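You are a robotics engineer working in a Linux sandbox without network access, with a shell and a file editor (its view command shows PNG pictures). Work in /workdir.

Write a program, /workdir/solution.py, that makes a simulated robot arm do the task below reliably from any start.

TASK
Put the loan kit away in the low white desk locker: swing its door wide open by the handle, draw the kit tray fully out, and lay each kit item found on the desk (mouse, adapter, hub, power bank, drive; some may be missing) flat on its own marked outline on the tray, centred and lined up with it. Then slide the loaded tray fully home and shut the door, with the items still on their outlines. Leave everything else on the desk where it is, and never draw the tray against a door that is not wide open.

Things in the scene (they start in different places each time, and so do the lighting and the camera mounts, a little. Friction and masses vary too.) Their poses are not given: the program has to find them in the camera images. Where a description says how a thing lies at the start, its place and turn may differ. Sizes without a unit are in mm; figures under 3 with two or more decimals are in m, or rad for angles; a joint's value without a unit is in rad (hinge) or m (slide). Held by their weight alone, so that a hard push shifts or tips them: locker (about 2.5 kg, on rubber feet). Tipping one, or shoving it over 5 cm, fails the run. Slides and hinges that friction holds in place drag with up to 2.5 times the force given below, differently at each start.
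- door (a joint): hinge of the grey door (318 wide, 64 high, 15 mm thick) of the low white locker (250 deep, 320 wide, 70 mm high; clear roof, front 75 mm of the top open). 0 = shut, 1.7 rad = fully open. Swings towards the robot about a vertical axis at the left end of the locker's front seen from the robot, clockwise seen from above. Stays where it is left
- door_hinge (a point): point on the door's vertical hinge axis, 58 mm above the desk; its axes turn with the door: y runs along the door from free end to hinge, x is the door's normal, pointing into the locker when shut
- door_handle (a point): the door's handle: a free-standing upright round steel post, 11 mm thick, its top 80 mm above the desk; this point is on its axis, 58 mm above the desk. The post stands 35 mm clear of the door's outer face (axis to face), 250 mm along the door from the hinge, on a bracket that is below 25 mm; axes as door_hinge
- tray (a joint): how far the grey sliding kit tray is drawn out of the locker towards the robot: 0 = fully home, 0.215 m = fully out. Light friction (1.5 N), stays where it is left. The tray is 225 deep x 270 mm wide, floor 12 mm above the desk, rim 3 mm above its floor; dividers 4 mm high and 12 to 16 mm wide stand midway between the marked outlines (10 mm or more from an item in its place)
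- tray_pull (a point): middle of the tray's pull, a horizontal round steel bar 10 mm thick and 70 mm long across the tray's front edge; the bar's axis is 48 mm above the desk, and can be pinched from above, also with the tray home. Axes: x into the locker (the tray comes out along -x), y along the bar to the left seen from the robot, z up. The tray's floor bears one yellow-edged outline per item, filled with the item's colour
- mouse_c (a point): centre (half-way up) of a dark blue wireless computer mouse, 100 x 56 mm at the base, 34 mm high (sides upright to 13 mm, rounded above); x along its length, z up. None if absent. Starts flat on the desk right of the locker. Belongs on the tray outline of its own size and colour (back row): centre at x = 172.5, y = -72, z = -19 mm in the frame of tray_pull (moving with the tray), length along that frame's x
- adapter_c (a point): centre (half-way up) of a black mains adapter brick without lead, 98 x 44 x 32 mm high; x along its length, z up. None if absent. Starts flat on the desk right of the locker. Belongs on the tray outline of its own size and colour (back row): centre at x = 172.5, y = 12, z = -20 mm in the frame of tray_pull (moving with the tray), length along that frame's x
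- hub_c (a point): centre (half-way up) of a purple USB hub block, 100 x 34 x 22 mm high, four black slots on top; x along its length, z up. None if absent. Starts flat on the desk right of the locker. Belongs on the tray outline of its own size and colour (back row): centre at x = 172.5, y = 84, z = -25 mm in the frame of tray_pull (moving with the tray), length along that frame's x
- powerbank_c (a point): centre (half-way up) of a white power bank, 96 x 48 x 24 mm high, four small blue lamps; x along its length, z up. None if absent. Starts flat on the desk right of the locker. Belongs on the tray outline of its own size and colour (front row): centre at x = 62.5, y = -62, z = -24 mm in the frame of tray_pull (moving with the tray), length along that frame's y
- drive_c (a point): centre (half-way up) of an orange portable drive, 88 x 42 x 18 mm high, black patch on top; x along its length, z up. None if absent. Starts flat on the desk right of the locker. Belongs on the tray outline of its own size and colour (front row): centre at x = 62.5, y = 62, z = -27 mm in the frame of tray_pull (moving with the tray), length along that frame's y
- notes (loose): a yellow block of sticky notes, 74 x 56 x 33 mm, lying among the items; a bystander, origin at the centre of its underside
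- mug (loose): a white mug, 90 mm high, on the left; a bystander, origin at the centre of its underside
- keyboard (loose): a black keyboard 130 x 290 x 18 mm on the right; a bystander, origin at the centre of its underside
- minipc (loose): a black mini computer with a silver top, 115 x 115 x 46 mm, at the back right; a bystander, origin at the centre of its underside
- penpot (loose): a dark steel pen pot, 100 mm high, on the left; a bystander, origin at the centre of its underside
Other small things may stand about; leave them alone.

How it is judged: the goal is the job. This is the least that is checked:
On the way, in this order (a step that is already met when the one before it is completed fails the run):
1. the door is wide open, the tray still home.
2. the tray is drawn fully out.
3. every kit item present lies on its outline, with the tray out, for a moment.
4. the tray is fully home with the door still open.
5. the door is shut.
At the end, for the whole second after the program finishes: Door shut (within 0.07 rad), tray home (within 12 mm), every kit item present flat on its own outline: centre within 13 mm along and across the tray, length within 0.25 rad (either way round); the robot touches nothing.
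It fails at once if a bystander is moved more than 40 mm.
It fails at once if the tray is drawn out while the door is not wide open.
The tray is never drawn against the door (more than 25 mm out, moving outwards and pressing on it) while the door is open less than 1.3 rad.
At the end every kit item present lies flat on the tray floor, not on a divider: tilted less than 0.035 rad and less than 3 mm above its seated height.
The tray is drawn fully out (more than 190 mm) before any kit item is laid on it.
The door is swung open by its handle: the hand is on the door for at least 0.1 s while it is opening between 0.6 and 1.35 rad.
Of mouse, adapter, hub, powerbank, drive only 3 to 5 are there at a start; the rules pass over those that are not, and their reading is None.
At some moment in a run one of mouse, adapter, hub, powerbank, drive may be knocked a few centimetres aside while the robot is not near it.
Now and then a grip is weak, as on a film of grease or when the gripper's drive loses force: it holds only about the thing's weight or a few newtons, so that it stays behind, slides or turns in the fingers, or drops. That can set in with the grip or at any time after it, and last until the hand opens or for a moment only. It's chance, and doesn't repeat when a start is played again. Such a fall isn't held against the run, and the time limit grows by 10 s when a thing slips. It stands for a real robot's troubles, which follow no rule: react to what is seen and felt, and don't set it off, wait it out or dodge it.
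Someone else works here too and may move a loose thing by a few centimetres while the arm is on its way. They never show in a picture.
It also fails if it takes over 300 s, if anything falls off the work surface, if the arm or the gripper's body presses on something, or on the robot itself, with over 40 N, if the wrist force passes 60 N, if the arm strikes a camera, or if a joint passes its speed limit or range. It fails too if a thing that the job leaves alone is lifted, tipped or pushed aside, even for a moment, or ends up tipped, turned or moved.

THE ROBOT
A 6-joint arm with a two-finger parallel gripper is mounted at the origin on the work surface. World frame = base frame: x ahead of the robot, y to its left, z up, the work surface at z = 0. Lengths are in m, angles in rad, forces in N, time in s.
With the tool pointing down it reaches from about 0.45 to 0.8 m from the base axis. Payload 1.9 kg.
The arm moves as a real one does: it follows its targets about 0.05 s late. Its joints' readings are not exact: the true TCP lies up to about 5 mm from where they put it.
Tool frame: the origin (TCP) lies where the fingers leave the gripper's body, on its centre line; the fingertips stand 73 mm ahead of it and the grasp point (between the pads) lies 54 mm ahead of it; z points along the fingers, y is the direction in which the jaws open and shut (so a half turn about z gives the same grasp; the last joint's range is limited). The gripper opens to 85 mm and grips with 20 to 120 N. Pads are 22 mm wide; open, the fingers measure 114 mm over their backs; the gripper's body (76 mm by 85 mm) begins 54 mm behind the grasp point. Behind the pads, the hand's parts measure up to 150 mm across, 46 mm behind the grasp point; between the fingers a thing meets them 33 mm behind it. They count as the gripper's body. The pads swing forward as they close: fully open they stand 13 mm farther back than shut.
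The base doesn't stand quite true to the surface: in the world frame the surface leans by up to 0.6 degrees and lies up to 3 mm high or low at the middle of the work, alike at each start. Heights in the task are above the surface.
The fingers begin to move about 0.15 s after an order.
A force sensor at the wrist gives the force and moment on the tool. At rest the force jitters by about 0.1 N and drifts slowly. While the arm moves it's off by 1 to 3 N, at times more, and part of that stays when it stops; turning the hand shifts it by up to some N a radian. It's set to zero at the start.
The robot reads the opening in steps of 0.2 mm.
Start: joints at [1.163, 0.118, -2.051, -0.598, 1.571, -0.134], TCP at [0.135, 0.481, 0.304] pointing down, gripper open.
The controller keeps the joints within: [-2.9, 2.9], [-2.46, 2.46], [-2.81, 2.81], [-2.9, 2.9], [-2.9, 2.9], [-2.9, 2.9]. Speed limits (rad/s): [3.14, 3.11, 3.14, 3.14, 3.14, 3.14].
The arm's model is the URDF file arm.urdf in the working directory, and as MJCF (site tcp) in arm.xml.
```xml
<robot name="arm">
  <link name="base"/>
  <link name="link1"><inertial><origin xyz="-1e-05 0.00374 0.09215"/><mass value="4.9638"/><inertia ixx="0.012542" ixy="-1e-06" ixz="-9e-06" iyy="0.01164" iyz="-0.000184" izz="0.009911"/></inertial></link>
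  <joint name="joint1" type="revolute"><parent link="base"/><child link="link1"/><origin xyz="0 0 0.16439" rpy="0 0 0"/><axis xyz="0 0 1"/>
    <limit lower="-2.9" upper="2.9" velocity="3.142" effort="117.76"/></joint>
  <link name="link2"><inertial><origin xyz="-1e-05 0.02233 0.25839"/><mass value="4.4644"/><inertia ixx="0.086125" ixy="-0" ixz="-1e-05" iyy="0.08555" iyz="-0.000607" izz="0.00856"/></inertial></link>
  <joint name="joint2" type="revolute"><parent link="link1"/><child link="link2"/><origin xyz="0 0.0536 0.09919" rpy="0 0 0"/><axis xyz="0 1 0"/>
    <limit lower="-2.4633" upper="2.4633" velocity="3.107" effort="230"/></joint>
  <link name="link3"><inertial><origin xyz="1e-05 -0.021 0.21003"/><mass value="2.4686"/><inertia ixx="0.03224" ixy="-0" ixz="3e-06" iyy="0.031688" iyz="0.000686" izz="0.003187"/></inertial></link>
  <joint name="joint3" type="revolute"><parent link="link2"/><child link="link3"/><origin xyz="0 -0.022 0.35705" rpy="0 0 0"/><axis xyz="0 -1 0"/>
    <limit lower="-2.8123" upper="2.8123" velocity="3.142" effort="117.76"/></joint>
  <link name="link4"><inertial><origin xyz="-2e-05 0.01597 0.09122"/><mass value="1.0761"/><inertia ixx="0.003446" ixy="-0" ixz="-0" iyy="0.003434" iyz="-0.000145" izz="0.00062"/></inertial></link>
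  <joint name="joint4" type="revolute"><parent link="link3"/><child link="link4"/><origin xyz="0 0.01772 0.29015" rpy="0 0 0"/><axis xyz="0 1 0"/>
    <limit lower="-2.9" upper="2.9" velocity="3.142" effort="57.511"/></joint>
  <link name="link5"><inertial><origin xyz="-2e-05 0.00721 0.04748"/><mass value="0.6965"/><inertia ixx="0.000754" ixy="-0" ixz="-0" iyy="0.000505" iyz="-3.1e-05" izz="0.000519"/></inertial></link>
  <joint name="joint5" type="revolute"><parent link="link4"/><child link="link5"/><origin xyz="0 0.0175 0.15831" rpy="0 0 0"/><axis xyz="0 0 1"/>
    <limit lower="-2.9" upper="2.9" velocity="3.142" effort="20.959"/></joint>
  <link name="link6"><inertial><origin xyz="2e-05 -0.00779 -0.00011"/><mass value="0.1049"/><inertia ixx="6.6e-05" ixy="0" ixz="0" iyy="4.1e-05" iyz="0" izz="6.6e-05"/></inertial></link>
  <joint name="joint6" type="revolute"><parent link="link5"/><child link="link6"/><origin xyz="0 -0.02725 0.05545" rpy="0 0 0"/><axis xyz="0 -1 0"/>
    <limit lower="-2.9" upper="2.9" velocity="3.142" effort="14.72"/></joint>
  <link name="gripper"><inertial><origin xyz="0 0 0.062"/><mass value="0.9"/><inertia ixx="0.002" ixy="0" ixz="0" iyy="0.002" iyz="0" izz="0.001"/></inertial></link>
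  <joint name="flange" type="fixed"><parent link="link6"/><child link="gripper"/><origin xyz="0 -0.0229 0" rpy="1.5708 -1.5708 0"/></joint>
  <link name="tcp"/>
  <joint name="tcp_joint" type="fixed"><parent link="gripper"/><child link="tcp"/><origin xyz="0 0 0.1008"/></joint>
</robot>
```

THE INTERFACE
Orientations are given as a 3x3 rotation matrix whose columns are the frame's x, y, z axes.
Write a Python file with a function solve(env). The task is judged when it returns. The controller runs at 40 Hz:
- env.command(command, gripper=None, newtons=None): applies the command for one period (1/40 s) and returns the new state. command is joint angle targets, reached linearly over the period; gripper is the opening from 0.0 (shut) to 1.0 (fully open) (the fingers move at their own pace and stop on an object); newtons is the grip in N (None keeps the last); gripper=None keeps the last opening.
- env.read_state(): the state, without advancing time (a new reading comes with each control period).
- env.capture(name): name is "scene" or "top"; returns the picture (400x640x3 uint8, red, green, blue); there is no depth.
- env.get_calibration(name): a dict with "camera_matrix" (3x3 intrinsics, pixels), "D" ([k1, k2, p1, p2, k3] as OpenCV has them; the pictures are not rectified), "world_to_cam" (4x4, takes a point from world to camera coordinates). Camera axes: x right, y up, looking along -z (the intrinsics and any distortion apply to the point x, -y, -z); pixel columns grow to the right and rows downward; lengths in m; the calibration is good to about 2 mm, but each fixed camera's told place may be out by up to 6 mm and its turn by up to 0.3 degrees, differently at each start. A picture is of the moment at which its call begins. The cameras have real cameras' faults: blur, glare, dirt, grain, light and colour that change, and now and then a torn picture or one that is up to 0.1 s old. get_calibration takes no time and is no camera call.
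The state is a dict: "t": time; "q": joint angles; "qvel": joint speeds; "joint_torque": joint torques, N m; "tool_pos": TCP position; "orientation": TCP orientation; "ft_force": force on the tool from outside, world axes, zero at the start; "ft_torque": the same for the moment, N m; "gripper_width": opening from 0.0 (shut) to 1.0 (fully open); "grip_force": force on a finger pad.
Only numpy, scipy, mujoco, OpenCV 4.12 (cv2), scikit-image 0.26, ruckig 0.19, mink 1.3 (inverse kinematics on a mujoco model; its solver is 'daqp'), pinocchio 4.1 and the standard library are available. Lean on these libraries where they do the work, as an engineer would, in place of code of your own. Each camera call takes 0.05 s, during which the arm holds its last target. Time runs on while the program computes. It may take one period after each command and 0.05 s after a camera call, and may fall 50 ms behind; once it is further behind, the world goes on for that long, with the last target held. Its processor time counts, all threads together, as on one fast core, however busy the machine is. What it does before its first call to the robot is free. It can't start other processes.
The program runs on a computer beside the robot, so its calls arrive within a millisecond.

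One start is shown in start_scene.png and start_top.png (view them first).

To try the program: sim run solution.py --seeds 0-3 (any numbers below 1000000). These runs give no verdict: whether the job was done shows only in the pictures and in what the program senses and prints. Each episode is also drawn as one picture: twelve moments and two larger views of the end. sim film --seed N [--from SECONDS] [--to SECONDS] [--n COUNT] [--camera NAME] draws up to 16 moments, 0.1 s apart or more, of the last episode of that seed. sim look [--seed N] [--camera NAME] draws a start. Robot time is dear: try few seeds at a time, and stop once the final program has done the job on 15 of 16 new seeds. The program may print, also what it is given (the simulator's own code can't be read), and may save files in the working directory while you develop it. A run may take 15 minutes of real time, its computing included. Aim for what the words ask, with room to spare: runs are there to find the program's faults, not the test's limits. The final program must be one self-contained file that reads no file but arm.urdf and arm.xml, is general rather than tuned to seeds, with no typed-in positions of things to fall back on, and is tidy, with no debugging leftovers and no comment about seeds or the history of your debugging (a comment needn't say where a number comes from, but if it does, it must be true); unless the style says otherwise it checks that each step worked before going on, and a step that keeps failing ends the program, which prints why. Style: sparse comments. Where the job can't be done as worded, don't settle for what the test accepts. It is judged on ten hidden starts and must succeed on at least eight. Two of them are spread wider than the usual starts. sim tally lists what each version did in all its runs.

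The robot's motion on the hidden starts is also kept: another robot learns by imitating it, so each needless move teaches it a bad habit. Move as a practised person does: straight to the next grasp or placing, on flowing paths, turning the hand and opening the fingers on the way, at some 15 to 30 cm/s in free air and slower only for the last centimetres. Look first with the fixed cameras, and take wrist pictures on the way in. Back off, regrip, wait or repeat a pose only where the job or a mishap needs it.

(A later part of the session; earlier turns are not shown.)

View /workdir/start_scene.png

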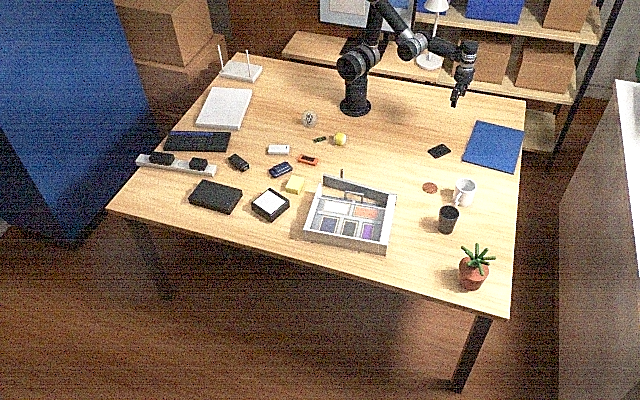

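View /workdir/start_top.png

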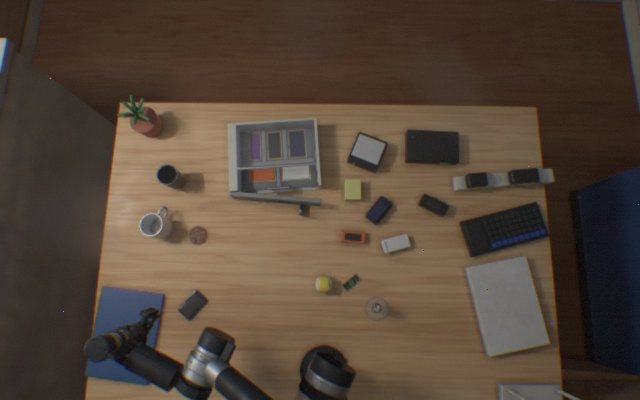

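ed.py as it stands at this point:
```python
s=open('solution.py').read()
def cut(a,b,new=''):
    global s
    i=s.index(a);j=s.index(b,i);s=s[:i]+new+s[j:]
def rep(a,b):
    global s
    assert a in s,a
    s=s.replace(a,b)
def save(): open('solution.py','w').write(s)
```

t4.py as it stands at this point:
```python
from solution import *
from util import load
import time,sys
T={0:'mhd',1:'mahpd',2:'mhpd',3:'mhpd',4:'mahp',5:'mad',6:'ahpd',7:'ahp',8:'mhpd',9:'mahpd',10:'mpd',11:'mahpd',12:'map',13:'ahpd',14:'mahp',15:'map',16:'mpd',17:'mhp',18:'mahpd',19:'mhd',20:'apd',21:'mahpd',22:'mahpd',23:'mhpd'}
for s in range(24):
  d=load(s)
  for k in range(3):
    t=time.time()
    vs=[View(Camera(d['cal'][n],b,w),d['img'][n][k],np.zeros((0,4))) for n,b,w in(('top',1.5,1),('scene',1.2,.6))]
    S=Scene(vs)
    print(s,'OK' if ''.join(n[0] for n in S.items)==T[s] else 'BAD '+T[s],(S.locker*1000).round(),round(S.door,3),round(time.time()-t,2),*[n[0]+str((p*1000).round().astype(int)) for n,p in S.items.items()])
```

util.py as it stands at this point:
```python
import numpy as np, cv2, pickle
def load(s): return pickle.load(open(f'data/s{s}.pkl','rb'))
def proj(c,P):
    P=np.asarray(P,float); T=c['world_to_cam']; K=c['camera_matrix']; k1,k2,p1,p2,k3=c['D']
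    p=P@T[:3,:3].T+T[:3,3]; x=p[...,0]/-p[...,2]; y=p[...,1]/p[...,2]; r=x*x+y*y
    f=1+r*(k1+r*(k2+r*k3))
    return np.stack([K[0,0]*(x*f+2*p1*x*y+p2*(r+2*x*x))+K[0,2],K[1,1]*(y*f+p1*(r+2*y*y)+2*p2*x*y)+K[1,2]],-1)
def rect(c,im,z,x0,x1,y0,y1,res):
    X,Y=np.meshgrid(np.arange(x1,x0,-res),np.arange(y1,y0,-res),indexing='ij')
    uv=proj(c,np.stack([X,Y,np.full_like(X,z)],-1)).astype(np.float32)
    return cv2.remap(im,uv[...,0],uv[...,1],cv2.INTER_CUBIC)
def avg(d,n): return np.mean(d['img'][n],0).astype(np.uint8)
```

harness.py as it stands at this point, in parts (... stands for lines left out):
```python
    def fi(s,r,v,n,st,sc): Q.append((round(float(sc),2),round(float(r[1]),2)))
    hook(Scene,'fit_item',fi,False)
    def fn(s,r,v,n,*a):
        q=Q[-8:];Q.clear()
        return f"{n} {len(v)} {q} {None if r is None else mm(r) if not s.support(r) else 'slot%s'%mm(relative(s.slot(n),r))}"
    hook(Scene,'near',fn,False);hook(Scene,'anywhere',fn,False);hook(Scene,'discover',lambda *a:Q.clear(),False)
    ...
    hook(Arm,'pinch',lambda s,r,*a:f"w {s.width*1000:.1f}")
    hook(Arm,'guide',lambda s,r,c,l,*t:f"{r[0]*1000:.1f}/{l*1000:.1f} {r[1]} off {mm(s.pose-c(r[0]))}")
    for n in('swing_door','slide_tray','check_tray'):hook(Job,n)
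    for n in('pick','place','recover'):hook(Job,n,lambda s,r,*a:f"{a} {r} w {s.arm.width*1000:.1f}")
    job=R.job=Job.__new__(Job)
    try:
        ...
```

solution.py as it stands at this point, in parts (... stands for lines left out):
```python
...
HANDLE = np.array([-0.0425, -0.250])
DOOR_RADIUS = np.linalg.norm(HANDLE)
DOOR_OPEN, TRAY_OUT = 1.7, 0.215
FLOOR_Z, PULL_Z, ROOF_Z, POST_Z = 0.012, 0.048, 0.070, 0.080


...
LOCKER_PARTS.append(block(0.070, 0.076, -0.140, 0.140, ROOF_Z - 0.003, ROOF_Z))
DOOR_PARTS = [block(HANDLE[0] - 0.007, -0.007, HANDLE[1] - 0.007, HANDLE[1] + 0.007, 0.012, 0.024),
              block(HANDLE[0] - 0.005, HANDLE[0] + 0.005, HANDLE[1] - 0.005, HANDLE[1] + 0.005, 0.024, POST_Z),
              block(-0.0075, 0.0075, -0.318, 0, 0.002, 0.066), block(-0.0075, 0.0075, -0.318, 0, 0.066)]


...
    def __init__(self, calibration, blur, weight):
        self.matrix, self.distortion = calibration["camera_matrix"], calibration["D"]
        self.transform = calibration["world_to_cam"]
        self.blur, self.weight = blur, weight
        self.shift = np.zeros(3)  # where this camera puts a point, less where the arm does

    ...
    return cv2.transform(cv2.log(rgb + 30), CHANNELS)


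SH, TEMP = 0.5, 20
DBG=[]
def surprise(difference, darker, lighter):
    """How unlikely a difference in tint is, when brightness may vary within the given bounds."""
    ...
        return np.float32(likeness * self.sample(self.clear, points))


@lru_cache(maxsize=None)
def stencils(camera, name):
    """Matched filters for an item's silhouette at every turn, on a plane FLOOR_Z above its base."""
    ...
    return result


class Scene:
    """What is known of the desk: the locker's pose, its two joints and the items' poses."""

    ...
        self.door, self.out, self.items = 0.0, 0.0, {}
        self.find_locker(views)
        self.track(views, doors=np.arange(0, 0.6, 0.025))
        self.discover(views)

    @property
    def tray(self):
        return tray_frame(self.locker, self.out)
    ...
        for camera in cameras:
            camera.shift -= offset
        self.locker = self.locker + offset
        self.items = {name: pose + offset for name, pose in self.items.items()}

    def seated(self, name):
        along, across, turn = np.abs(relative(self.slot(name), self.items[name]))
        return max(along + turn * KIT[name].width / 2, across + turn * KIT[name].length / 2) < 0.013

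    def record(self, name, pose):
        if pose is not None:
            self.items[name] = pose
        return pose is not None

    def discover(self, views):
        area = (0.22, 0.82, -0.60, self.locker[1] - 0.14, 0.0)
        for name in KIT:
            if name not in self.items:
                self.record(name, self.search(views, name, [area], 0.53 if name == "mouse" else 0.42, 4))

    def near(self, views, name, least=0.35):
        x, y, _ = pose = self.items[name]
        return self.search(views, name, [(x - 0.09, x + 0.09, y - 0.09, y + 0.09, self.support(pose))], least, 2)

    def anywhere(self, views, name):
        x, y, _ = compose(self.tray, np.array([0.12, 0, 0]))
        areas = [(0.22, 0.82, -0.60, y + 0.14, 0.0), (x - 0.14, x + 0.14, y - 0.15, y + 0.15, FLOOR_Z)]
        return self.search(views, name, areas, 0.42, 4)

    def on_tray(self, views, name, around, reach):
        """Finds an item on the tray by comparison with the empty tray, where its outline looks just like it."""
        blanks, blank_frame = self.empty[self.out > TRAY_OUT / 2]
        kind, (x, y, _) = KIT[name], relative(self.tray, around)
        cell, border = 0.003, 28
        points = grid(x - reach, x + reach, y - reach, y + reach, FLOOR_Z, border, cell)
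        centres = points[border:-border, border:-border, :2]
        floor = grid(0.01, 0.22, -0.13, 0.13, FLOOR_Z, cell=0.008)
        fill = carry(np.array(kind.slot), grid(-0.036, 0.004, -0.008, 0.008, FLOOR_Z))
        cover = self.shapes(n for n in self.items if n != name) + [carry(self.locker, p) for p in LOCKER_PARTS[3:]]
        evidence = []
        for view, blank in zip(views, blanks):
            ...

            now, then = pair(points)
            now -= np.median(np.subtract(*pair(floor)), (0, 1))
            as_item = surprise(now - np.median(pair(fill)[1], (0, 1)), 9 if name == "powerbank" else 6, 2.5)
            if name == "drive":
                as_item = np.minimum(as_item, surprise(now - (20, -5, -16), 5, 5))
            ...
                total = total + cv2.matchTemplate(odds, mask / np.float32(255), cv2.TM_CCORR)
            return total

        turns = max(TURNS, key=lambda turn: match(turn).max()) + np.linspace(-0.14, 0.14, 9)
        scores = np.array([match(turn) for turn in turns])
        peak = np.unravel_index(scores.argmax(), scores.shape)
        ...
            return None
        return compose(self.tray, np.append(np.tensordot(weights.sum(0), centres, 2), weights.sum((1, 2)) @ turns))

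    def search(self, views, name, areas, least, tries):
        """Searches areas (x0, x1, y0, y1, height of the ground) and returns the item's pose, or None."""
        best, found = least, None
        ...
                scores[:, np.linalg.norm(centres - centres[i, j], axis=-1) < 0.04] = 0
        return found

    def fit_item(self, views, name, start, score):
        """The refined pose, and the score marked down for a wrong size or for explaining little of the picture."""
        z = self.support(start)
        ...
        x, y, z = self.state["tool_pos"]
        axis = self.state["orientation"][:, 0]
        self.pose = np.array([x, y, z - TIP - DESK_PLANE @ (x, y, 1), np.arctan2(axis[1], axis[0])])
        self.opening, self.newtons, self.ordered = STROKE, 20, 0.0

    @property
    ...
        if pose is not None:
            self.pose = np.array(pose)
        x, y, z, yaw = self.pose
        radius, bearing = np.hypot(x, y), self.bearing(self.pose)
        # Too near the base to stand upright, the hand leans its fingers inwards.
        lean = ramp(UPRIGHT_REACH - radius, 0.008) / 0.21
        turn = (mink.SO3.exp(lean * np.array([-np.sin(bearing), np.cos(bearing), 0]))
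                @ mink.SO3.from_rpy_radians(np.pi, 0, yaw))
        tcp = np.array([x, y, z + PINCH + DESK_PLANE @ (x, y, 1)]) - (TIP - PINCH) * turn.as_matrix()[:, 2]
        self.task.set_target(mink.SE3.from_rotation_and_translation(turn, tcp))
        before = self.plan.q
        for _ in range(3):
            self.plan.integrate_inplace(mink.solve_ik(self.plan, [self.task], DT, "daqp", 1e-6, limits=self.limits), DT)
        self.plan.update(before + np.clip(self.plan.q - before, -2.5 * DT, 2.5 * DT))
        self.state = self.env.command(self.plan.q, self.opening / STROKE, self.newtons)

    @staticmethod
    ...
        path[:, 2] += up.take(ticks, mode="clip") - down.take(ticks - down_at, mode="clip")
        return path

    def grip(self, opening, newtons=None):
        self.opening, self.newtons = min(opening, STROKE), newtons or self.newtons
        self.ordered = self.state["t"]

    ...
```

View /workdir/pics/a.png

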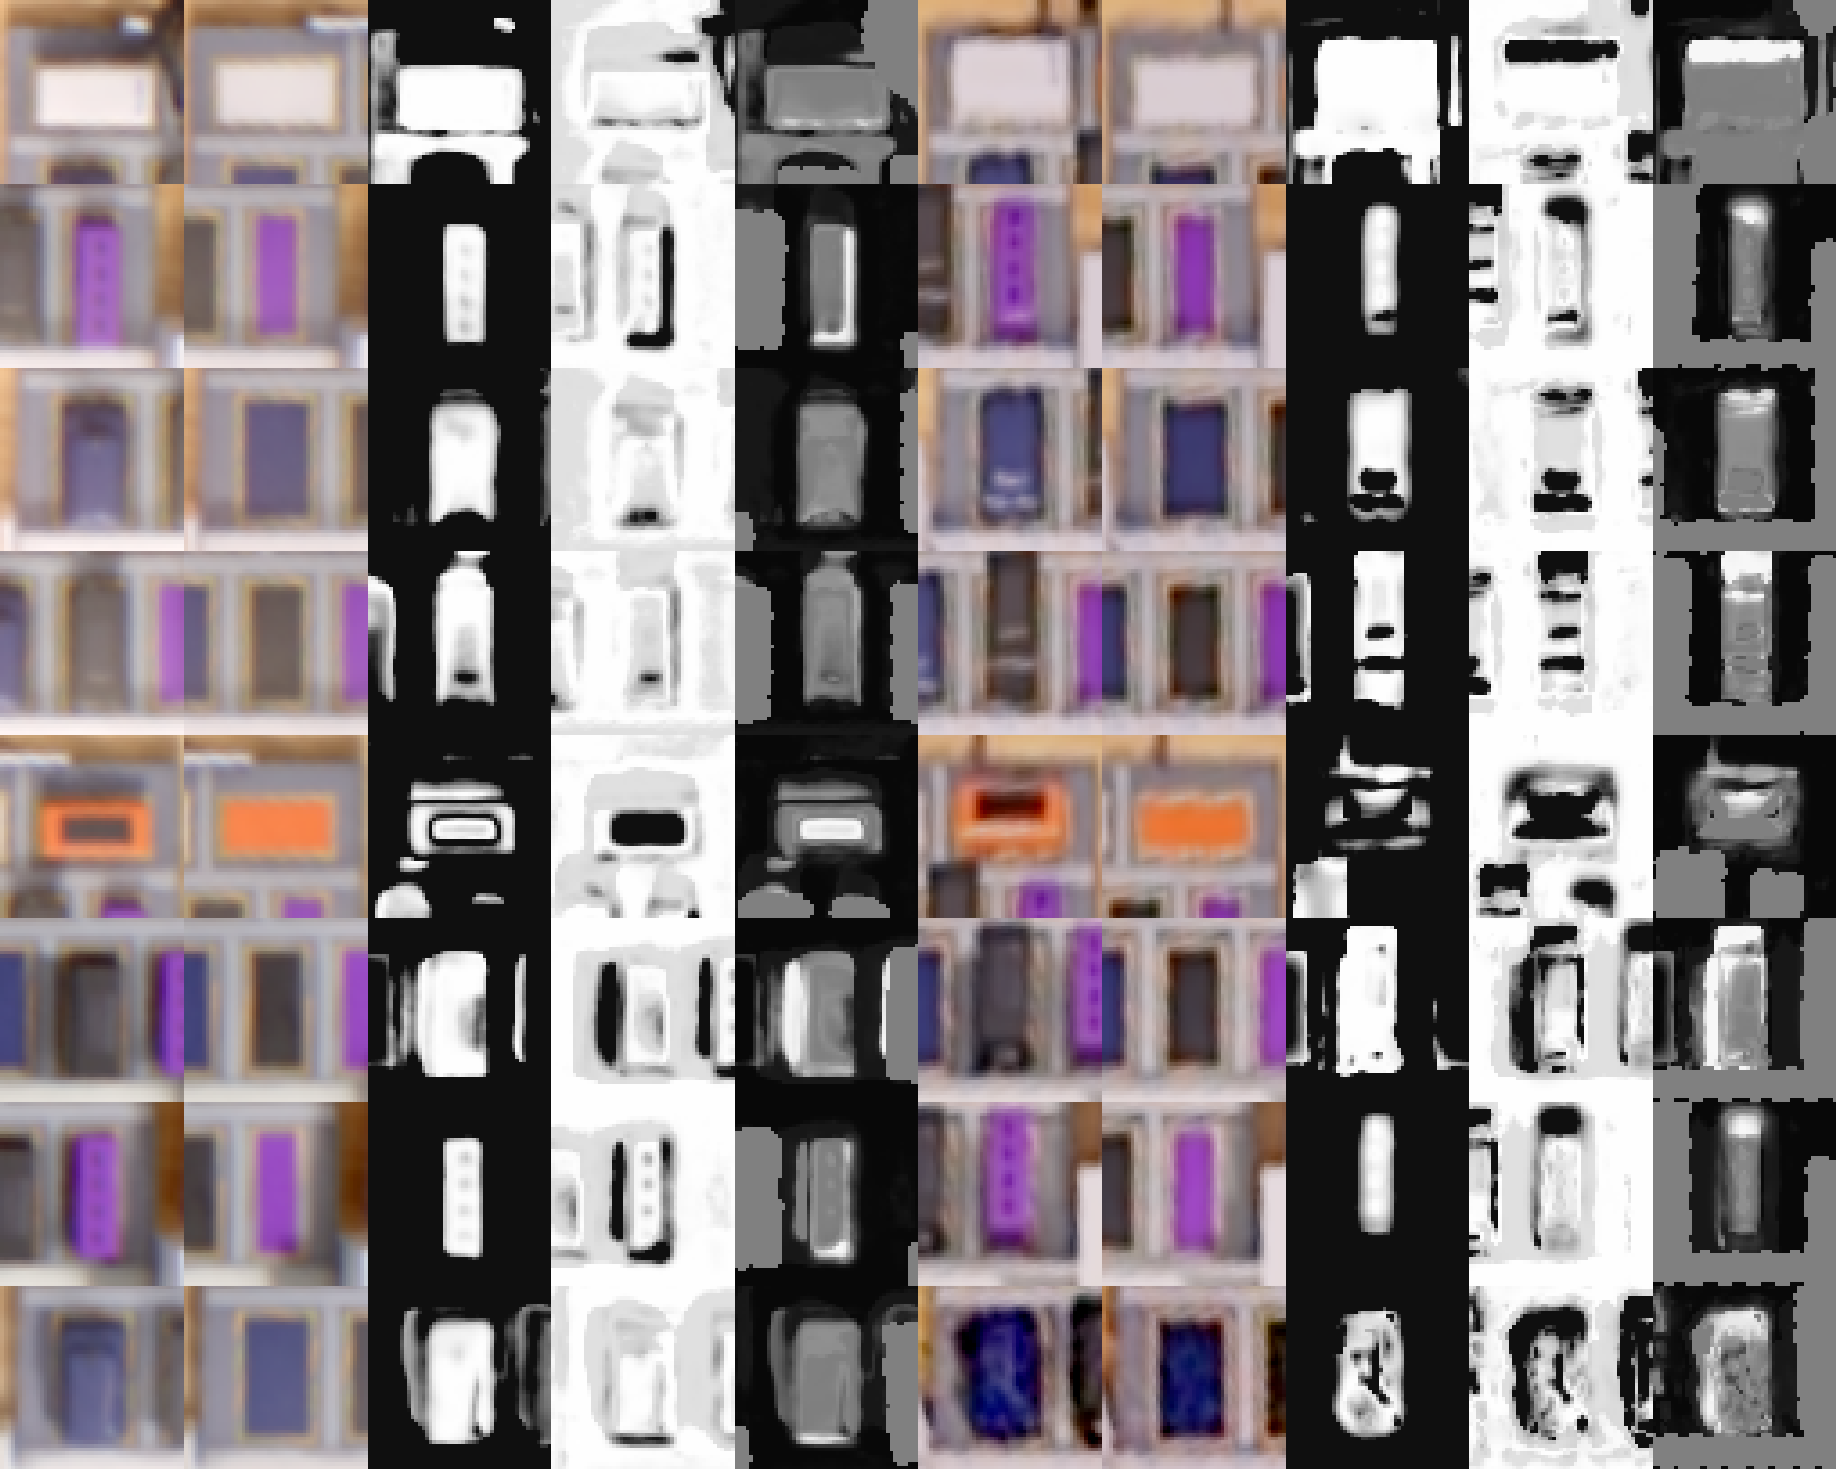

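```bash
cd /workdir; python3 - <<'E'
from ed import *
cut("            as_item = surprise(now","        turns = max(TURNS",'''            as_item = surprise(now - np.median(pair(fill)[1], (0, 1)), 9 if name == "powerbank" else 6, 3)
            as_tray = np.minimum(surprise(now - then, 1, 1), SH + surprise(now - then, DEEP, 3))
            seen = view.sample(view.clear_of(cover), carry(self.tray, points))
            seen &= blank.sample(blank.clear, carry(blank_frame, points))
            eye = view.camera.eye
            lean = (around[:2] - eye[:2]) @ rot(self.tray[2]) / (eye[2] - 0.04)
            evidence.append((0, np.float32((as_tray - as_item) * seen), lean))
            if name == "drive":
                evidence.append((-1, np.float32((as_item - 2) * seen), lean))

        def match(turn):
            shape = item_shape(name, np.array([0, 0, turn]), 0, (-SHR, -SHR))
            return sum(cv2.matchTemplate(odds, silhouette(shape[part], lean, cell, border), cv2.TM_CCORR)
                       for part, odds, lean in evidence)

''')
rep("SH, TEMP = 0.5, 20\nDBG=[]","SH, TEMP, DEEP, SHR = 0.5, 20, 18, 0.006")
cut("@lru_cache","class Scene",'''def silhouette(solid, lean, cell, border):
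    """The cells of the plane z = 0 that a solid hides, seen along rays that run `lean` aside per unit of height."""
    corners = ((solid[:, :2] + solid[:, 2:] * lean) / cell + border)[:, ::-1] * 3 + 1
    mask = np.zeros((3 * (2 * border + 1),) * 2, np.uint8)
    cv2.fillConvexPoly(mask, cv2.convexHull(corners.round().astype(np.int32)), 255)
    return cv2.resize(mask, None, fx=1 / 3, fy=1 / 3, interpolation=cv2.INTER_AREA) / np.float32(255)


@lru_cache(maxsize=None)
def stencils(camera, name):
    """Matched filters for an item's silhouette at every turn, on a plane FLOOR_Z above its base."""
    axis, result = camera.transform[2, :3], []
    for turn in TURNS:
        masks = [silhouette(solid, -axis[:2] / axis[2], CELL, STENCIL)
                 for solid in item_shape(name, np.array([0, 0, turn]), -FLOOR_Z, (0.002, 0.002))]
        inside = cv2.erode(masks[0], cv2.getStructuringElement(cv2.MORPH_CROSS, (3, 3)))
        if name == "drive":
            inside *= masks[-1] < 0.1
        ring = cv2.dilate(masks[0], None, iterations=3) - cv2.dilate(masks[0], None)
        result.append(inside / inside.sum() - ring / ring.sum())
    return result


''')
rep("        self.blur, self.weight =","        self.eye = np.linalg.inv(self.transform)[:3, 3]\n        self.blur, self.weight =")
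rep("        self.discover(views)\n","        self.discover(views)\n        self.empty = {False: (views, self.tray)}  # pictures and frame of the empty tray, by whether it is out\n")
cut("    def seated(","    def record(",'''    def stray(self, name):
        """How far the item's corners lie off its outline."""
        along, across, turn = np.abs(relative(self.slot(name), self.items[name]))
        return max(along + turn * KIT[name].width / 2, across + turn * KIT[name].length / 2)

    def heights(self, views, name, points):
        """The height of whatever stands at the points, the named item aside."""
        known = self.shapes(self.items) + locker_shape(self.locker, self.out, self.door)
        possible, shown = True, False
        for view in views:
            thing = np.uint8((view.image[..., 0] > 16) | (np.abs(view.image[..., 1]) > 12))
            open_view = view.clear_of(known)
            possible &= view.sample(thing | 1 - open_view, points) > 0
            shown |= view.sample(cv2.morphologyEx(thing & open_view, cv2.MORPH_OPEN, None), points) > 0
        heights = np.where(possible & shown, 0.044, 0.0)
        boxes = [(self.tray, (0.007, 0.232, -0.135, 0.135), FLOOR_Z + 0.004),
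                 (self.tray, (-0.005, 0.005, -0.038, 0.038), PULL_Z + 0.005),
                 (self.locker, (0.070, 0.245, -0.150, 0.170), ROOF_Z),
                 (door_frame(self.locker, self.door), DOOR_SPAN, DOOR_Z)]
        boxes += [(self.locker, wall, ROOF_Z) for wall in WALLS]
        for other, pose in self.items.items():
            length, width, height = KIT[other][:3]
            if other != name:
                boxes.append((pose, (-length / 2, length / 2, -width / 2, width / 2), self.support(pose) + height))
        for frame, span, height in boxes:
            heights = np.maximum(heights, height * within(points, frame, *span))
        return heights

''')
rep("block(-0.0075, 0.0075, -0.318, 0, 0.002, 0.066), block(-0.0075, 0.0075, -0.318, 0, 0.066)","block(*DOOR_SPAN, 0.002, DOOR_Z), block(*DOOR_SPAN, DOOR_Z)")
rep("FLOOR_Z, PULL_Z, ROOF_Z, POST_Z = 0.012, 0.048, 0.070, 0.080","DOOR_SPAN = (-0.0075, 0.0075, -0.318, 0)\nFLOOR_Z, PULL_Z, DOOR_Z, ROOF_Z, POST_Z = 0.012, 0.048, 0.066, 0.070, 0.080")
cut("    def discover(","    def on_tray(",'''    def discover(self, views):
        area = (0.22, 0.82, -0.60, self.locker[1] - 0.14, 0.0)
        for name in [name for name in KIT if name not in self.items]:
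            pose = self.search(views, name, area, 0.53 if name == "mouse" else 0.42, 4)
            surroundings = grid(-0.06, 0.06, -0.04, 0.04, 0.02)
            if pose is not None and views[0].sample(views[0].clear, carry(pose, surroundings)).all():
                self.items[name] = pose

    def near(self, views, name, least=0.35):
        x, y, _ = pose = self.items[name]
        if self.support(pose) == FLOOR_Z:
            return self.on_tray(views, name, pose, 0.045)
        return self.search(views, name, (x - 0.1, x + 0.1, y - 0.1, y + 0.1, self.support(pose)), least, 2)

    def anywhere(self, views, name):
        x, y, _ = middle = compose(self.tray, np.array([0.12, 0, 0]))
        pose = self.search(views, name, (0.22, 0.82, -0.60, y + 0.14, 0.0), 0.45, 4)
        if pose is None:
            pose = self.on_tray(views, name, middle, 0.17)
        if pose is None:
            x, y, _ = compose(self.locker, np.array([0.15, 0, 0]))
            pose = self.search(views, name, (x - 0.1, x + 0.1, y - 0.17, y + 0.17, ROOF_Z), 0.55, 2)
        return pose

''')
cut("    def search(self","    def fit_item(",'''    def search(self, views, name, area, least, tries):
        """The item's pose in an area (x0, x1, y0, y1, height of the ground) off the tray, or None."""
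        points = grid(*area[:4], area[4] + FLOOR_Z, STENCIL)
        centres = points[STENCIL:-STENCIL, STENCIL:-STENCIL, :2]
        maps = [view.likeness(name, points) for view in views]
        scores = np.array([[cv2.matchTemplate(likeness, stencil, cv2.TM_CCORR)
                            for stencil in stencils(view.camera, name)] for view, likeness in zip(views, maps)])
        scores = (scores.max(0) + scores.mean(0)) / 2
        scores[:, (np.linalg.norm(centres, axis=-1) > 0.85) | within(centres, self.tray, 0, 0.3, -0.135, 0.135)] = 0
        for other in self.items.keys() - {name}:
            scores[:, np.linalg.norm(centres - self.items[other][:2], axis=-1) < 0.03] = 0
        best, found = least, None
        for _ in range(tries):
            turn, i, j = peak = np.unravel_index(scores.argmax(), scores.shape)
            if scores[peak] < best:
                break
            pose, quality = self.fit_item(views, name, np.append(centres[i, j], TURNS[turn]), scores[peak])
            if quality > best:
                best, found = quality, pose
            scores[:, np.linalg.norm(centres - centres[i, j], axis=-1) < 0.04] = 0
        return found

''')
cut("    def grip(self","def solve",'''    def grip(self, opening, newtons=None):
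        self.opening, self.newtons = min(opening, STROKE), newtons or self.newtons
        self.ordered = self.env.read_state()["t"]

    def settle(self, done):
        """Holds still until the fingers have answered the last order and `done` holds, for a second at most."""
        self.step()
        while self.state["t"] < self.ordered + (0.2 if done() else 1.0):
            self.step()

    def yaws(self, pose):
        """The equivalent hand turns for a grasp that the last joint can reach, nearest first."""
        options = [yaw for yaw in wrap(pose[2]) + np.pi * np.arange(-1, 2) if abs(yaw - self.bearing(pose)) < 2.75]
        return sorted(options, key=lambda yaw: abs(yaw - self.pose[3]))

    def rise(self, height):
        self.travel(self.pose + np.outer(profile(max(height - self.pose[2], 0), 0.22), (0, 0, 1, 0)))

    def travel(self, path, opening=None, close=False, trouble=None, glance=None):
        """Follows a path; returns "done", "contact" if the hand lands on something, or "trouble" if it braked.

        The fingers go to `opening` once clear of the desk, and are ordered to `close` just before the end.
        `trouble` is asked at each period and `glance`, which takes a picture, once at the top of the descent."""
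        ticks = np.arange(len(path))
        overhead = np.linalg.norm(path[:, :2] - path[-1, :2], axis=1) < 0.012
        glance_at = max(overhead.argmax(), path[:, 2].argmax()) if glance else -np.inf
        tick, pace, braking = -1.0, 1.0, False
        while tick < ticks[-1] and pace > 0:
            pace = pace - 0.15 if braking else min(1.0, 0.5 + 0.2 * abs(tick - glance_at))
            tick += max(pace, 0)
            pose = np.array([np.interp(tick, ticks, column) for column in path.T])
            sinking = self.pose[2] - pose[2]
            if opening is not None and (pose[2] > 0.05 or sinking > 0):
                self.grip(opening)
                opening = None
            if close and self.opening and not braking and tick > ticks[-1] - 4:
                self.grip(0)
            self.step(pose)
            if sinking > 0 and self.force[2] - self.tare[2] > (4 if sinking < 0.001 else 10):
                self.step(self.pose + (0, 0, 2 * sinking, 0))
                return "contact"
            self.tare += 0.15 * (self.force - self.tare)
            if glance and tick >= glance_at:
                braking, glance = glance(), None
            braking = braking or bool(trouble and trouble())
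        return "trouble" if braking else "done"

    def pinch(self):
        """Gives way along the jaws while they close on a handle; returns whether they hold it."""
        jaw, held = np.append(rot(self.pose[3])[:, 1], (0, 0)), 0
        for _ in range(32):
            push = (self.force - self.tare) @ jaw[:3]
            held += self.width < 0.013
            if held > 2 and abs(push) < 4:
                break
            self.step(self.pose + jaw * np.clip(GIVE * push, -0.03, 0.03) * DT)
        return 0.007 < self.width < 0.013

    def guide(self, course, length):
        """Moves a held handle along course(distance), giving way across it, up to its end or a stop.

        Returns the distance covered and whether the handle is still held."""
        offset, drag, covered = self.pose - course(0), 0.0, 0.0
        for covered in profile(length, 0.2, 0.01, 0.02, 0.6):
            ahead = (course(covered + 0.001) - course(covered))[:3] / 0.001
            force = self.force - self.tare
            resistance = -force @ ahead
            if not 0.005 < self.width < 0.02:
                return covered, False
            if resistance > 16 or (covered > length - 0.012 and resistance > max(drag, 0) + 3.5):
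                self.step(course(covered - 0.002) + offset)
                return covered - 0.002, True
            drag += 0.1 * (resistance - drag)
            offset[:3] += np.clip(GIVE * (force + resistance * ahead), -0.04, 0.04) * DT
            self.step(course(covered) + offset)
        return covered, True

    def drag(self, shift):
        """Slides the thing under the fingertips along, pressing on it lightly."""
        start, length = self.pose, np.linalg.norm(shift)
        for covered in np.append(np.zeros(8), profile(length, 0.03, acceleration=0.08)):
            excess = self.force[2] - self.tare[2] - 9
            z = max(self.pose[2] + np.clip(0.0002 * excess, -0.002, 0.01) * DT, start[2] - 0.006)
            self.step([*start[:2] + shift * covered / length, z, start[3]])
            if np.linalg.norm(self.force - self.tare) > 32:
                break


ATTEMPTS = 5
DOOR_WIDE = 1.64
CLEAR_Z = 0.065
LOADING_ORDER = ("hub", "drive", "adapter", "mouse", "powerbank")  # far side first: nothing is carried over an item
Grasp = namedtuple("Grasp", "cost along across lift opening")


def finger_thickness(height):
    """From a pad's face to the back of its finger, at a height above the fingertip."""
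    return np.interp(height, (0.033, 0.049), (0.0145, 0.032))


def best_grasp(name, obstacles):
    """The roomiest grasp, in the item's frame, among obstacle points (x, y, height); a cost over 10 means no room."""
    kind, options = KIT[name], []
    x, y, z = obstacles.T
    for lift in (0.005,) if name == "mouse" else (0.007, kind.height - 0.008):
        room = np.abs(y) - kind.width / 2 - finger_thickness(z - lift)
        for along in np.linspace(-0.03, 0.03, 7):
            in_line = (z > lift - 0.002) & (np.abs(x - along) < np.where(z - lift > 0.033, 0.024, 0.016))
            left, right = (room[in_line & (side * y > kind.width / 2 - 0.004)].min(initial=0.024) for side in (1, -1))
            tightest = min(left, right)
            cost = np.interp(tightest, (-0.03, 0.0049, 0.005, 0.016), (20, 10, 4, 0)) + 40 * abs(along) + 60 * lift
            left, right = max(left / 2, 0.003), max(right / 2, 0.003)
            options.append(Grasp(cost, along, (left - right) / 2, lift, kind.width + left + right))
    return min(options)


class Job:
    def __init__(self, env):
        self.env, self.arm = env, Arm(env)
        self.cameras = {"top": Camera(env.get_calibration("top"), blur=1.5, weight=1.0),
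                        "scene": Camera(env.get_calibration("scene"), blur=1.2, weight=0.6)}
        self.views = self.look(shots=3)
        self.scene = Scene(self.views)
        self.laid, self.tries = set(), dict.fromkeys(KIT, 0)

    def run(self):
        for _ in range(3):
            if self.scene.door < DOOR_WIDE - 0.1:
                self.swing_door(DOOR_WIDE, 0.1)
            self.slide_tray(TRAY_OUT, 0.012)
            self.load_tray()
            self.slide_tray(0.0, 0.007)
            self.swing_door(0.0, 0.04)
            if self.laid == set(self.scene.items) and self.check_tray(self.views):
                self.arm.rise(0.13)
                print("Put away:", ", ".join(self.scene.items))
                return
        raise Failure("the items do not stay on their outlines")

    def look(self, names=("top", "scene"), shots=1):
        views = []
        for name in names:
            a, *more = [self.env.capture(name) for _ in range(shots)]
            picture = np.clip(a, np.minimum(*more), np.maximum(*more)) if more else a  # median of three
            views.append(View(self.cameras[name], picture, self.arm.spheres()))
        return views

    def let_go(self, opening):
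        """Orders the fingers open and takes pictures while they move."""
        self.arm.grip(opening)
        self.arm.step()
        self.views = self.look()

    def await_fingers(self):
        self.arm.settle(lambda: self.arm.width > self.arm.opening - 0.005)

    def align(self, seen):
        """Corrects the cameras along the jaws, which hold centred the thing that is seen at `seen`."""
        jaw = rot(self.arm.pose[3])[:, 1]
        miss = (self.arm.pose[:2] - seen[:2]) @ jaw
        if abs(miss) < 0.016:
            self.scene.shift(self.cameras.values(), miss * jaw)

    def handle_pose(self, angle, shutting):
        """The hand turns with the door. If it has to lean on the way, it first swivels its jaws square to the arm."""
        hinge = door_frame(self.scene.locker, angle)
        *point, _ = compose(hinge, np.append(HANDLE, 0))
        square = self.arm.bearing(point) - hinge[2]
        if np.linalg.norm(hinge[:2]) - DOOR_RADIUS > UPRIGHT_REACH - 0.003:
            swivel = ramp(square - 2.7, 0.05)
        elif shutting:
            swivel = 1.0 + ramp(square - 1.0, 0.05) - ramp(square - 2.4, 0.05)
        else:
            swivel = square - ramp(square - 1.15, 0.05)
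        return np.array([*point, 0.050, hinge[2] + swivel])

    def swing_door(self, goal, tolerance):
        arm, scene, shutting = self.arm, self.scene, goal == 0

        def course(distance):
            return self.handle_pose(start + np.sign(goal - start) * distance / DOOR_RADIUS, shutting)

        def opening(pose):
            # A finger that points at the door has little room behind the post.
            return np.interp(abs(np.sin(pose[3] - scene.locker[2] + scene.door)), (0.3, 0.95), (0.045, 0.023))

        for _ in range(ATTEMPTS):
            start, covered, held = max(scene.door, 0), 0.0, False
            path = arm.route(course(0), 0.085 if arm.pose[2] > 0.045 else CLEAR_Z, 0.092, 0.02, 0.06)
            if arm.travel(path, opening(course(0)), close=True) == "done" and arm.pinch():
                if not shutting and start < 0.4:
                    scene.track(self.look())
                    start = max(scene.door, 0)
                    self.align(course(0))
                covered, held = arm.guide(course, abs(goal - start) * DOOR_RADIUS + 0.003 * shutting)
            scene.door = start + np.sign(goal - start) * covered / DOOR_RADIUS
            self.let_go(min(opening(arm.pose), 0.028))
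            spread = np.arange(-0.06, 0.07, 0.03) if held else np.arange(-0.45, 0.46, 0.03)
            scene.track(self.views, doors=np.clip(scene.door + spread, 0, DOOR_OPEN))
            self.await_fingers()
            if abs(scene.door - goal) < tolerance:
                return
        raise Failure(f"the door would not {'shut' if shutting else 'open'}; it stands at {scene.door:.2f} rad")

    def slide_tray(self, goal, tolerance):
        arm, scene = self.arm, self.scene
        for _ in range(ATTEMPTS):
            if goal and scene.door < DOOR_WIDE - 0.15:
                self.swing_door(DOOR_WIDE, 0.1)
            start, covered, held = np.clip(scene.out, 0, TRAY_OUT), 0.0, False
            sense = np.sign(goal - start)
            target = np.array([*scene.tray[:2], PULL_Z - PINCH, arm.yaws(scene.tray + (0, 0, np.pi / 2))[0]])
            path = arm.route(target, 0.085 if arm.pose[2] > 0.045 else CLEAR_Z, 0.07)
            if arm.travel(path, 0.036 if goal else 0.028, close=True) == "done":
                if not goal and start > 0.19 and not self.check_tray(self.look()):
                    self.let_go(0.028)
                    self.await_fingers()
                    self.load_tray()
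                    continue
                if arm.pinch():
                    origin, way = arm.pose, np.append(-sense * rot(scene.locker[2])[:, 0], (0, 0))
                    covered, held = arm.guide(lambda s: origin + s * way, abs(goal - start) + (0.001 if goal else 0.006))
            self.let_go(0.026)
            spread = np.arange(-0.008, 0.009, 0.008) if held else np.arange(-0.12, 0.121, 0.008)
            scene.track(self.views, outs=np.clip(start + sense * covered + spread, 0, TRAY_OUT))
            if held and goal:
                self.align(scene.tray)
            self.await_fingers()
            if abs(scene.out - goal) < tolerance:
                return
        raise Failure(f"the tray would not {'come out' if goal else 'go home'}; it stands {scene.out:.3f} m out")

    def load_tray(self):
        scene = self.scene
        while True:
            if self.laid == set(scene.items):
                scene.discover(self.views)
            waiting = [name for name in LOADING_ORDER if name in scene.items and name not in self.laid]
            if not waiting:
                return
            for name in KIT:
                if name in waiting:
                    scene.record(name, scene.near(self.views, name))
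            grasps = {name: best_grasp(name, self.obstacles(name)) for name in waiting}
            name = min(waiting, key=lambda option: max(grasps[option].cost, 2))
            self.tries[name] += 1
            if self.tries[name] > ATTEMPTS + 2:
                raise Failure(f"the {name} could not be laid on its outline")
            if grasps[name].cost > 10:
                self.drag_clear(name)
            elif self.pick(name, grasps[name]):
                self.place(name, grasps[name])

    def obstacles(self, name):
        """Points (x, y, height) of the things around an item, in its frame."""
        pose = self.scene.items[name]
        points = grid(-0.11, 0.11, -0.13, 0.13, FLOOR_Z, cell=0.0025)
        points[..., 2] = self.scene.heights(self.views, name, carry(pose, points)) - self.scene.support(pose)
        return points[points[..., 2] > 0.0045]

    def drag_clear(self, name):
        """Slides an item that the fingers cannot get around to a place where they can."""
        arm, kind, pose, obstacles = self.arm, KIT[name], self.scene.items[name], self.obstacles(name)
        footprint = np.array([-kind.length, kind.length, -kind.width, kind.width]) / 2
        obstacles = obstacles[~within(obstacles, np.zeros(3), *footprint)]
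        options = []
        for distance in (0.02, 0.035, 0.05):
            for heading in np.arange(8) * np.pi / 4:
                shift = np.append(distance * rot(heading)[:, 0], 0)
                if not any(within(obstacles, shift * share, *footprint).any() for share in (0.5, 1.2)):
                    options.append((best_grasp(name, obstacles - shift).cost + 30 * distance, *shift[:2]))
        if not options:
            raise Failure(f"the {name} is hemmed in")
        shift = rot(pose[2]) @ min(options)[1:]
        top = self.scene.support(pose) + kind.height
        point = pose[:2] + 0.006 * shift / np.linalg.norm(shift)
        target = np.array([*point, top - 0.004, arm.yaws(pose + (0, 0, np.pi / 2))[0]])
        if arm.travel(arm.route(target, CLEAR_Z, top + 0.04, 0.014, 0.015), 0.03) == "contact":
            arm.drag(shift)
            self.scene.items[name] = pose + (*arm.pose[:2] - point, 0)
        self.find_again(name)

    def pick(self, name, grasp):
        arm, scene = self.arm, self.scene
        pose, sighting = scene.items[name], None
        ground = scene.support(pose)
        reference = None if ground else scene.near(self.views[1:], name, 0.25)

        def moved():
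            nonlocal sighting
            seen = scene.near(self.look(["scene"]), name, 0.12)
            if seen is not None and (np.abs(relative(reference, seen)) > (0.008, 0.007, 0.15)).any():
                sighting = pose + (*(seen - reference)[:2], wrap(seen[2] - reference[2]))
            return seen is None or sighting is not None

        point = compose(pose, np.array([grasp.along, grasp.across, 0]))
        yaw = min(arm.yaws(point), key=lambda option: abs(option - arm.pose[3])
                  + min(abs(option - other) for other in arm.yaws(scene.slot(name))))
        path = arm.route(np.array([*point[:2], ground + grasp.lift, yaw]), CLEAR_Z, CLEAR_Z + ground, 0.02, 0.06)
        if arm.travel(path, grasp.opening, close=True, glance=None if reference is None else moved) == "done":
            views = self.look()
            scene.track(views)
            scene.empty.setdefault(True, (views, scene.tray))
            self.check_tray(views)
            arm.settle(lambda: arm.state["grip_force"] > 10)
            if abs(arm.width - KIT[name].width) < 0.005:
                return True
        if scene.record(name, sighting):
            self.views = self.look()
        else:
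            self.find_again(name)
        return False

    def place(self, name, grasp):
        arm, scene, kind = self.arm, self.scene, KIT[name]
        slot, ground = scene.slot(name), scene.support(scene.items[name])
        yaw = arm.yaws(slot)[0]
        along = (arm.pose[:2] - scene.items[name][:2]) @ rot(arm.pose[3])[:, 0]
        goal = np.array([*slot[:2] + along * rot(yaw)[:, 0], FLOOR_Z + grasp.lift - 0.003, yaw])
        path = arm.route(goal, CLEAR_Z + ground, CLEAR_Z, 0.008, 0.02)
        if arm.travel(path, trouble=lambda: arm.width < kind.width - 0.008) == "trouble":
            scene.items[name] = arm.pose[[0, 1, 3]]
            self.find_again(name)
            return
        scene.items[name] = slot
        self.let_go(kind.width + 0.012)
        self.await_fingers()
        self.laid.add(name)

    def check_tray(self, views):
        """Whether the items laid so far are still on their outlines; a doubt is settled by fresh pictures."""
        scene = self.scene

        def astray(name, pictures):
            scene.items[name] = scene.slot(name)
            return scene.record(name, scene.near(pictures, name)) and scene.stray(name) > 0.016

        strays = {name for name in sorted(self.laid) if astray(name, views) and astray(name, self.look(shots=3))}
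        if scene.out < 0.1:
            return True
        self.laid -= strays
        return not strays

    def find_again(self, name):
        """Lets go of an item that has moved or slipped and finds it, taking the arm aside if need be."""
        arm, scene = self.arm, self.scene
        if not arm.opening:
            arm.grip(max(arm.width, KIT[name].width) + 0.012)
            self.await_fingers()
        arm.rise(CLEAR_Z + 0.03)
        self.views = self.look()
        if scene.record(name, scene.near(self.views, name, 0.42)):
            return
        for side in (1, -1):
            bearing = np.arctan2(scene.tray[1], scene.tray[0]) + 0.65 * side
            aside = np.array([*0.5 * rot(bearing)[:, 0], 0.15, arm.pose[3] - arm.bearing(arm.pose)])
            aside[3] += arm.bearing(aside)
            arm.travel(arm.route(aside, POST_Z + 0.01, 0, 0))
            self.views = self.look(shots=3)
            if scene.record(name, scene.anywhere(self.views, name)):
                return
        raise Failure(f"the {name} is nowhere to be seen")


''')
rep("self.opening, self.newtons, self.ordered = STROKE, 20, 0.0","self.opening, self.ordered = STROKE, 0.0\n        self.tare = np.zeros(3)  # the force reading while the hand last moved freely")
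rep("def grip(self, opening, newtons=None):\n        self.opening, self.newtons = min(opening, STROKE), newtons or self.newtons","def grip(self, opening):\n        self.opening = min(opening, STROKE)")
rep("STROKE, self.newtons)","STROKE, GRIP_FORCE)");rep("GIVE = ","GRIP_FORCE = 24\nGIVE = ")
cut("        radius, bearing = np.hypot","        tcp = np.array",'''        # Too near the base to stand upright, the hand leans its fingers inwards, about the jaws' axis if it can.
        skew = wrap(yaw - self.bearing(self.pose))
        lean = ramp(UPRIGHT_REACH - np.hypot(x, y), 0.005) / 0.21
        heading = self.bearing(self.pose) + np.interp(skew, (-np.pi / 2, -1, 1, np.pi / 2), (0, -1, 1, 0))
        lean /= np.cos(heading - self.bearing(self.pose))
        turn = mink.SO3.exp(np.append(lean * rot(heading)[:, 1], 0)) @ mink.SO3.from_rpy_radians(np.pi, 0, yaw)
''')
rep("        self.items = {name: pose + offset for name, pose in self.items.items()}\n","        self.items = {name: pose + offset for name, pose in self.items.items()}\n        self.empty = {out: (views, frame + offset) for out, (views, frame) in self.empty.items()}\n")
save()
h=open('harness.py').read()
h=h.replace("'recover'","'find_again','drag_clear'").replace('f"{a} {r} w','f"{a[0]} {[mm(x) for x in a[1:]]} {r} w').replace("q=Q[-8:];Q.clear()","q=Q[-8:] or round(float(getattr(s,'dbg',0)));Q.clear()")
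open('harness.py','w').write(h)
E
sed -i '/^def sh/,$d' t8.py; OPENBLAS_NUM_THREADS=1 python3 t8.py; python3 t4.py | grep BAD
cat > t9.py <<'E'
from solution import *
from util import load
import types
class E:
    def __init__(s): s.s=load(0)['s'];s.Q=[]
    def read_state(s): return s.s
    def command(s,q,*a): s.Q.append(q.copy());return s.s
for L in([.522,.118,.13],[.49,.06,.2],[.5,.15,-.1],[.613,.094,.09],[.61,.03,.09],[.55,.28,-.1],[.57,.15,.06]):
  for sh in(0,1):
    e=E();j=Job.__new__(Job);a=j.arm=Arm(e);j.scene=types.SimpleNamespace(locker=np.array(L))
    for p in a.route(j.handle_pose(0,sh),.1,.1):a.step(p)
    e.Q=[];err=[];ln=[]
    for s in profile(1.64*.254,.2,.01,.02,.6):
        a.step(j.handle_pose(s/.254,sh));err.append(np.abs(a.task.compute_error(a.plan)).max());ln.append(np.arccos(-a.plan.data.site_xmat[0][8]))
    Q=np.array(e.Q);print(L,sh,round(np.linalg.norm(door_frame(j.scene.locker,0)[:2])-.254,3),'q3',Q[:,2].min().round(2),'q4',Q[:,3].min().round(2),Q[:,3].max().round(2),'q6',Q[:,5].min().round(2),Q[:,5].max().round(2),'v',(np.abs(np.diff(Q,axis=0)).max()*40).round(2),'err',round(max(err),4),'lean',round(max(ln),2),round(ln[-1],2))
E
python3 t9.py
```

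```text
-0.0017880296642102933 0.03653825658022264
0.21142141711526605 1.6459143715517979
1 22.1 m--1070 a--842 h+285[5, 3, -14] p--207 d--737 0.068
1 29 m--1085 a--837 h+289[6, 3, -21] p--218 d+-175 0.065
1 36.1 m--1084 a+470[-5, 3, 2] h+292[6, 3, -20] p--190 d+-131 0.067
1 43.1 m+-127 a+462[-7, 3, 2] h+262[6, 4, -19] p--125 d+-194 0.066
1 48.1 m+-51 a+454[-7, 3, 1] h+2410[-8, 29, 1] p+860[1, -3, -9] d+-281 0.074
1 60.2 m+106[-1, 3, 1] a+351[-9, 3, 0] h+138[4, 3, -13] p+373[1, -1, -18] d+-155 0.074
1 63.3 m+73[6, 3, 7] a+404[-9, 3, 1] h+107[5, 3, -9] p+936[0, -2, 93] d+-262 0.07
1 71.6 m+50 a+470[-14, 5, -16] h+112[-3, 2, -13] p+84[-1, -8, 2] d+166[2, -3, 4] 0.068
-0.0016370793757969563 0.002810545596994174
0.21044569356790552 1.6273864964531333
5 23.7 m--1097 a--1015 h--701 p--148 d+237[-3, -3, 23] 0.067
5 29.2 m--1195 a+1027[5, -9, -5] h--751 p--166 d+175[-4, -3, 37] 0.07
5 33.9 m+503[7, -4, -8] a+893[4, -6, 8] h--724 p--67 d+153[-3, -3, 35] 0.072
5 41.9 m+-86 a+166[-3, -29, -1217] h--744 p--3 d+140[-5, -4, 3] 0.066
0.0010205350855126537 0.034400672492349016
0.2108901436201434 1.6440736830127027
7 21.3 m--1162 a--1161 h+38 p--174 d--762 0.064
7 27.9 m--1125 a+883[4, -7, -81] h+7 p--188 d--794 0.067
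7 37.4 m--1067 a+733[6, -7, -92] h+695[-12, -8, -43] p+361[-1, 0, 14] d--604 0.067
7 45.4 m--432 a+350[6, 2, 1566] h+1039[-12, -7, -60] p+-16 d--288 0.065
[0.522, 0.118, 0.13] 0 0.309 q3 -2.71 q4 -1.69 -1.04 q6 0.0 1.11 v 1.59 err 0.0 lean 0.3 0.0
[0.522, 0.118, 0.13] 1 0.309 q3 -2.71 q4 -1.69 -1.04 q6 -1.21 0.0 v 1.64 err 0.0 lean 0.3 0.0
[0.49, 0.06, 0.2] 0 0.242 q3 -2.71 q4 -1.69 -0.49 q6 0.0 0.6 v 2.15 err 0.0 lean 0.62 0.59
[0.49, 0.06, 0.2] 1 0.242 q3 -2.7 q4 -1.69 -0.49 q6 -1.42 0.0 v 2.5 err 0.0126 lean 0.62 0.34
[0.5, 0.15, -0.1] 0 0.342 q3 -2.71 q4 -1.69 -1.35 q6 0.0 1.44 v 1.44 err 0.0 lean 0.14 0.0
[0.5, 0.15, -0.1] 1 0.342 q3 -2.71 q4 -1.69 -1.35 q6 -0.88 0.19 v 1.25 err 0.0 lean 0.14 0.0
[0.613, 0.094, 0.09] 0 0.386 q3 -2.66 q4 -1.67 -1.15 q6 -0.19 2.13 v 1.31 err 0.0 lean 0.0 0.0
[0.613, 0.094, 0.09] 1 0.386 q3 -2.66 q4 -1.67 -1.15 q6 -0.19 2.13 v 1.31 err 0.0 lean 0.0 0.0
[0.61, 0.03, 0.09] 0 0.36 q3 -2.71 q4 -1.69 -1.15 q6 0.0 0.85 v 1.36 err 0.0 lean nan 0.0
[0.61, 0.03, 0.09] 1 0.36 q3 -2.71 q4 -1.69 -1.15 q6 -1.31 0.0 v 1.22 err 0.0 lean 0.06 0.0
[0.55, 0.28, -0.1] 0 0.459 q3 -2.41 q4 -1.42 -1.01 q6 0.37 2.65 v 1.23 err 0.0 lean 0.0 0.0
[0.55, 0.28, -0.1] 1 0.459 q3 -2.41 q4 -1.42 -1.01 q6 0.37 2.65 v 1.23 err 0.0 lean 0.0 0.0
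[0.57, 0.15, 0.06] 0 0.378 q3 -2.69 q4 -1.68 -1.25 q6 -0.06 2.32 v 1.33 err 0.0 lean 0.01 0.0
[0.57, 0.15, 0.06] 1 0.378 q3 -2.69 q4 -1.68 -1.25 q6 -0.06 2.32 v 1.33 err 0.0 lean 0.01 0.0
/workdir/t9.py:14: RuntimeWarning: invalid value encountered in arccos
  a.step(j.handle_pose(s/.254,sh));err.append(np.abs(a.task.compute_error(a.plan)).max());ln.append(np.arccos(-a.plan.data.site_xmat[0][8]))
```

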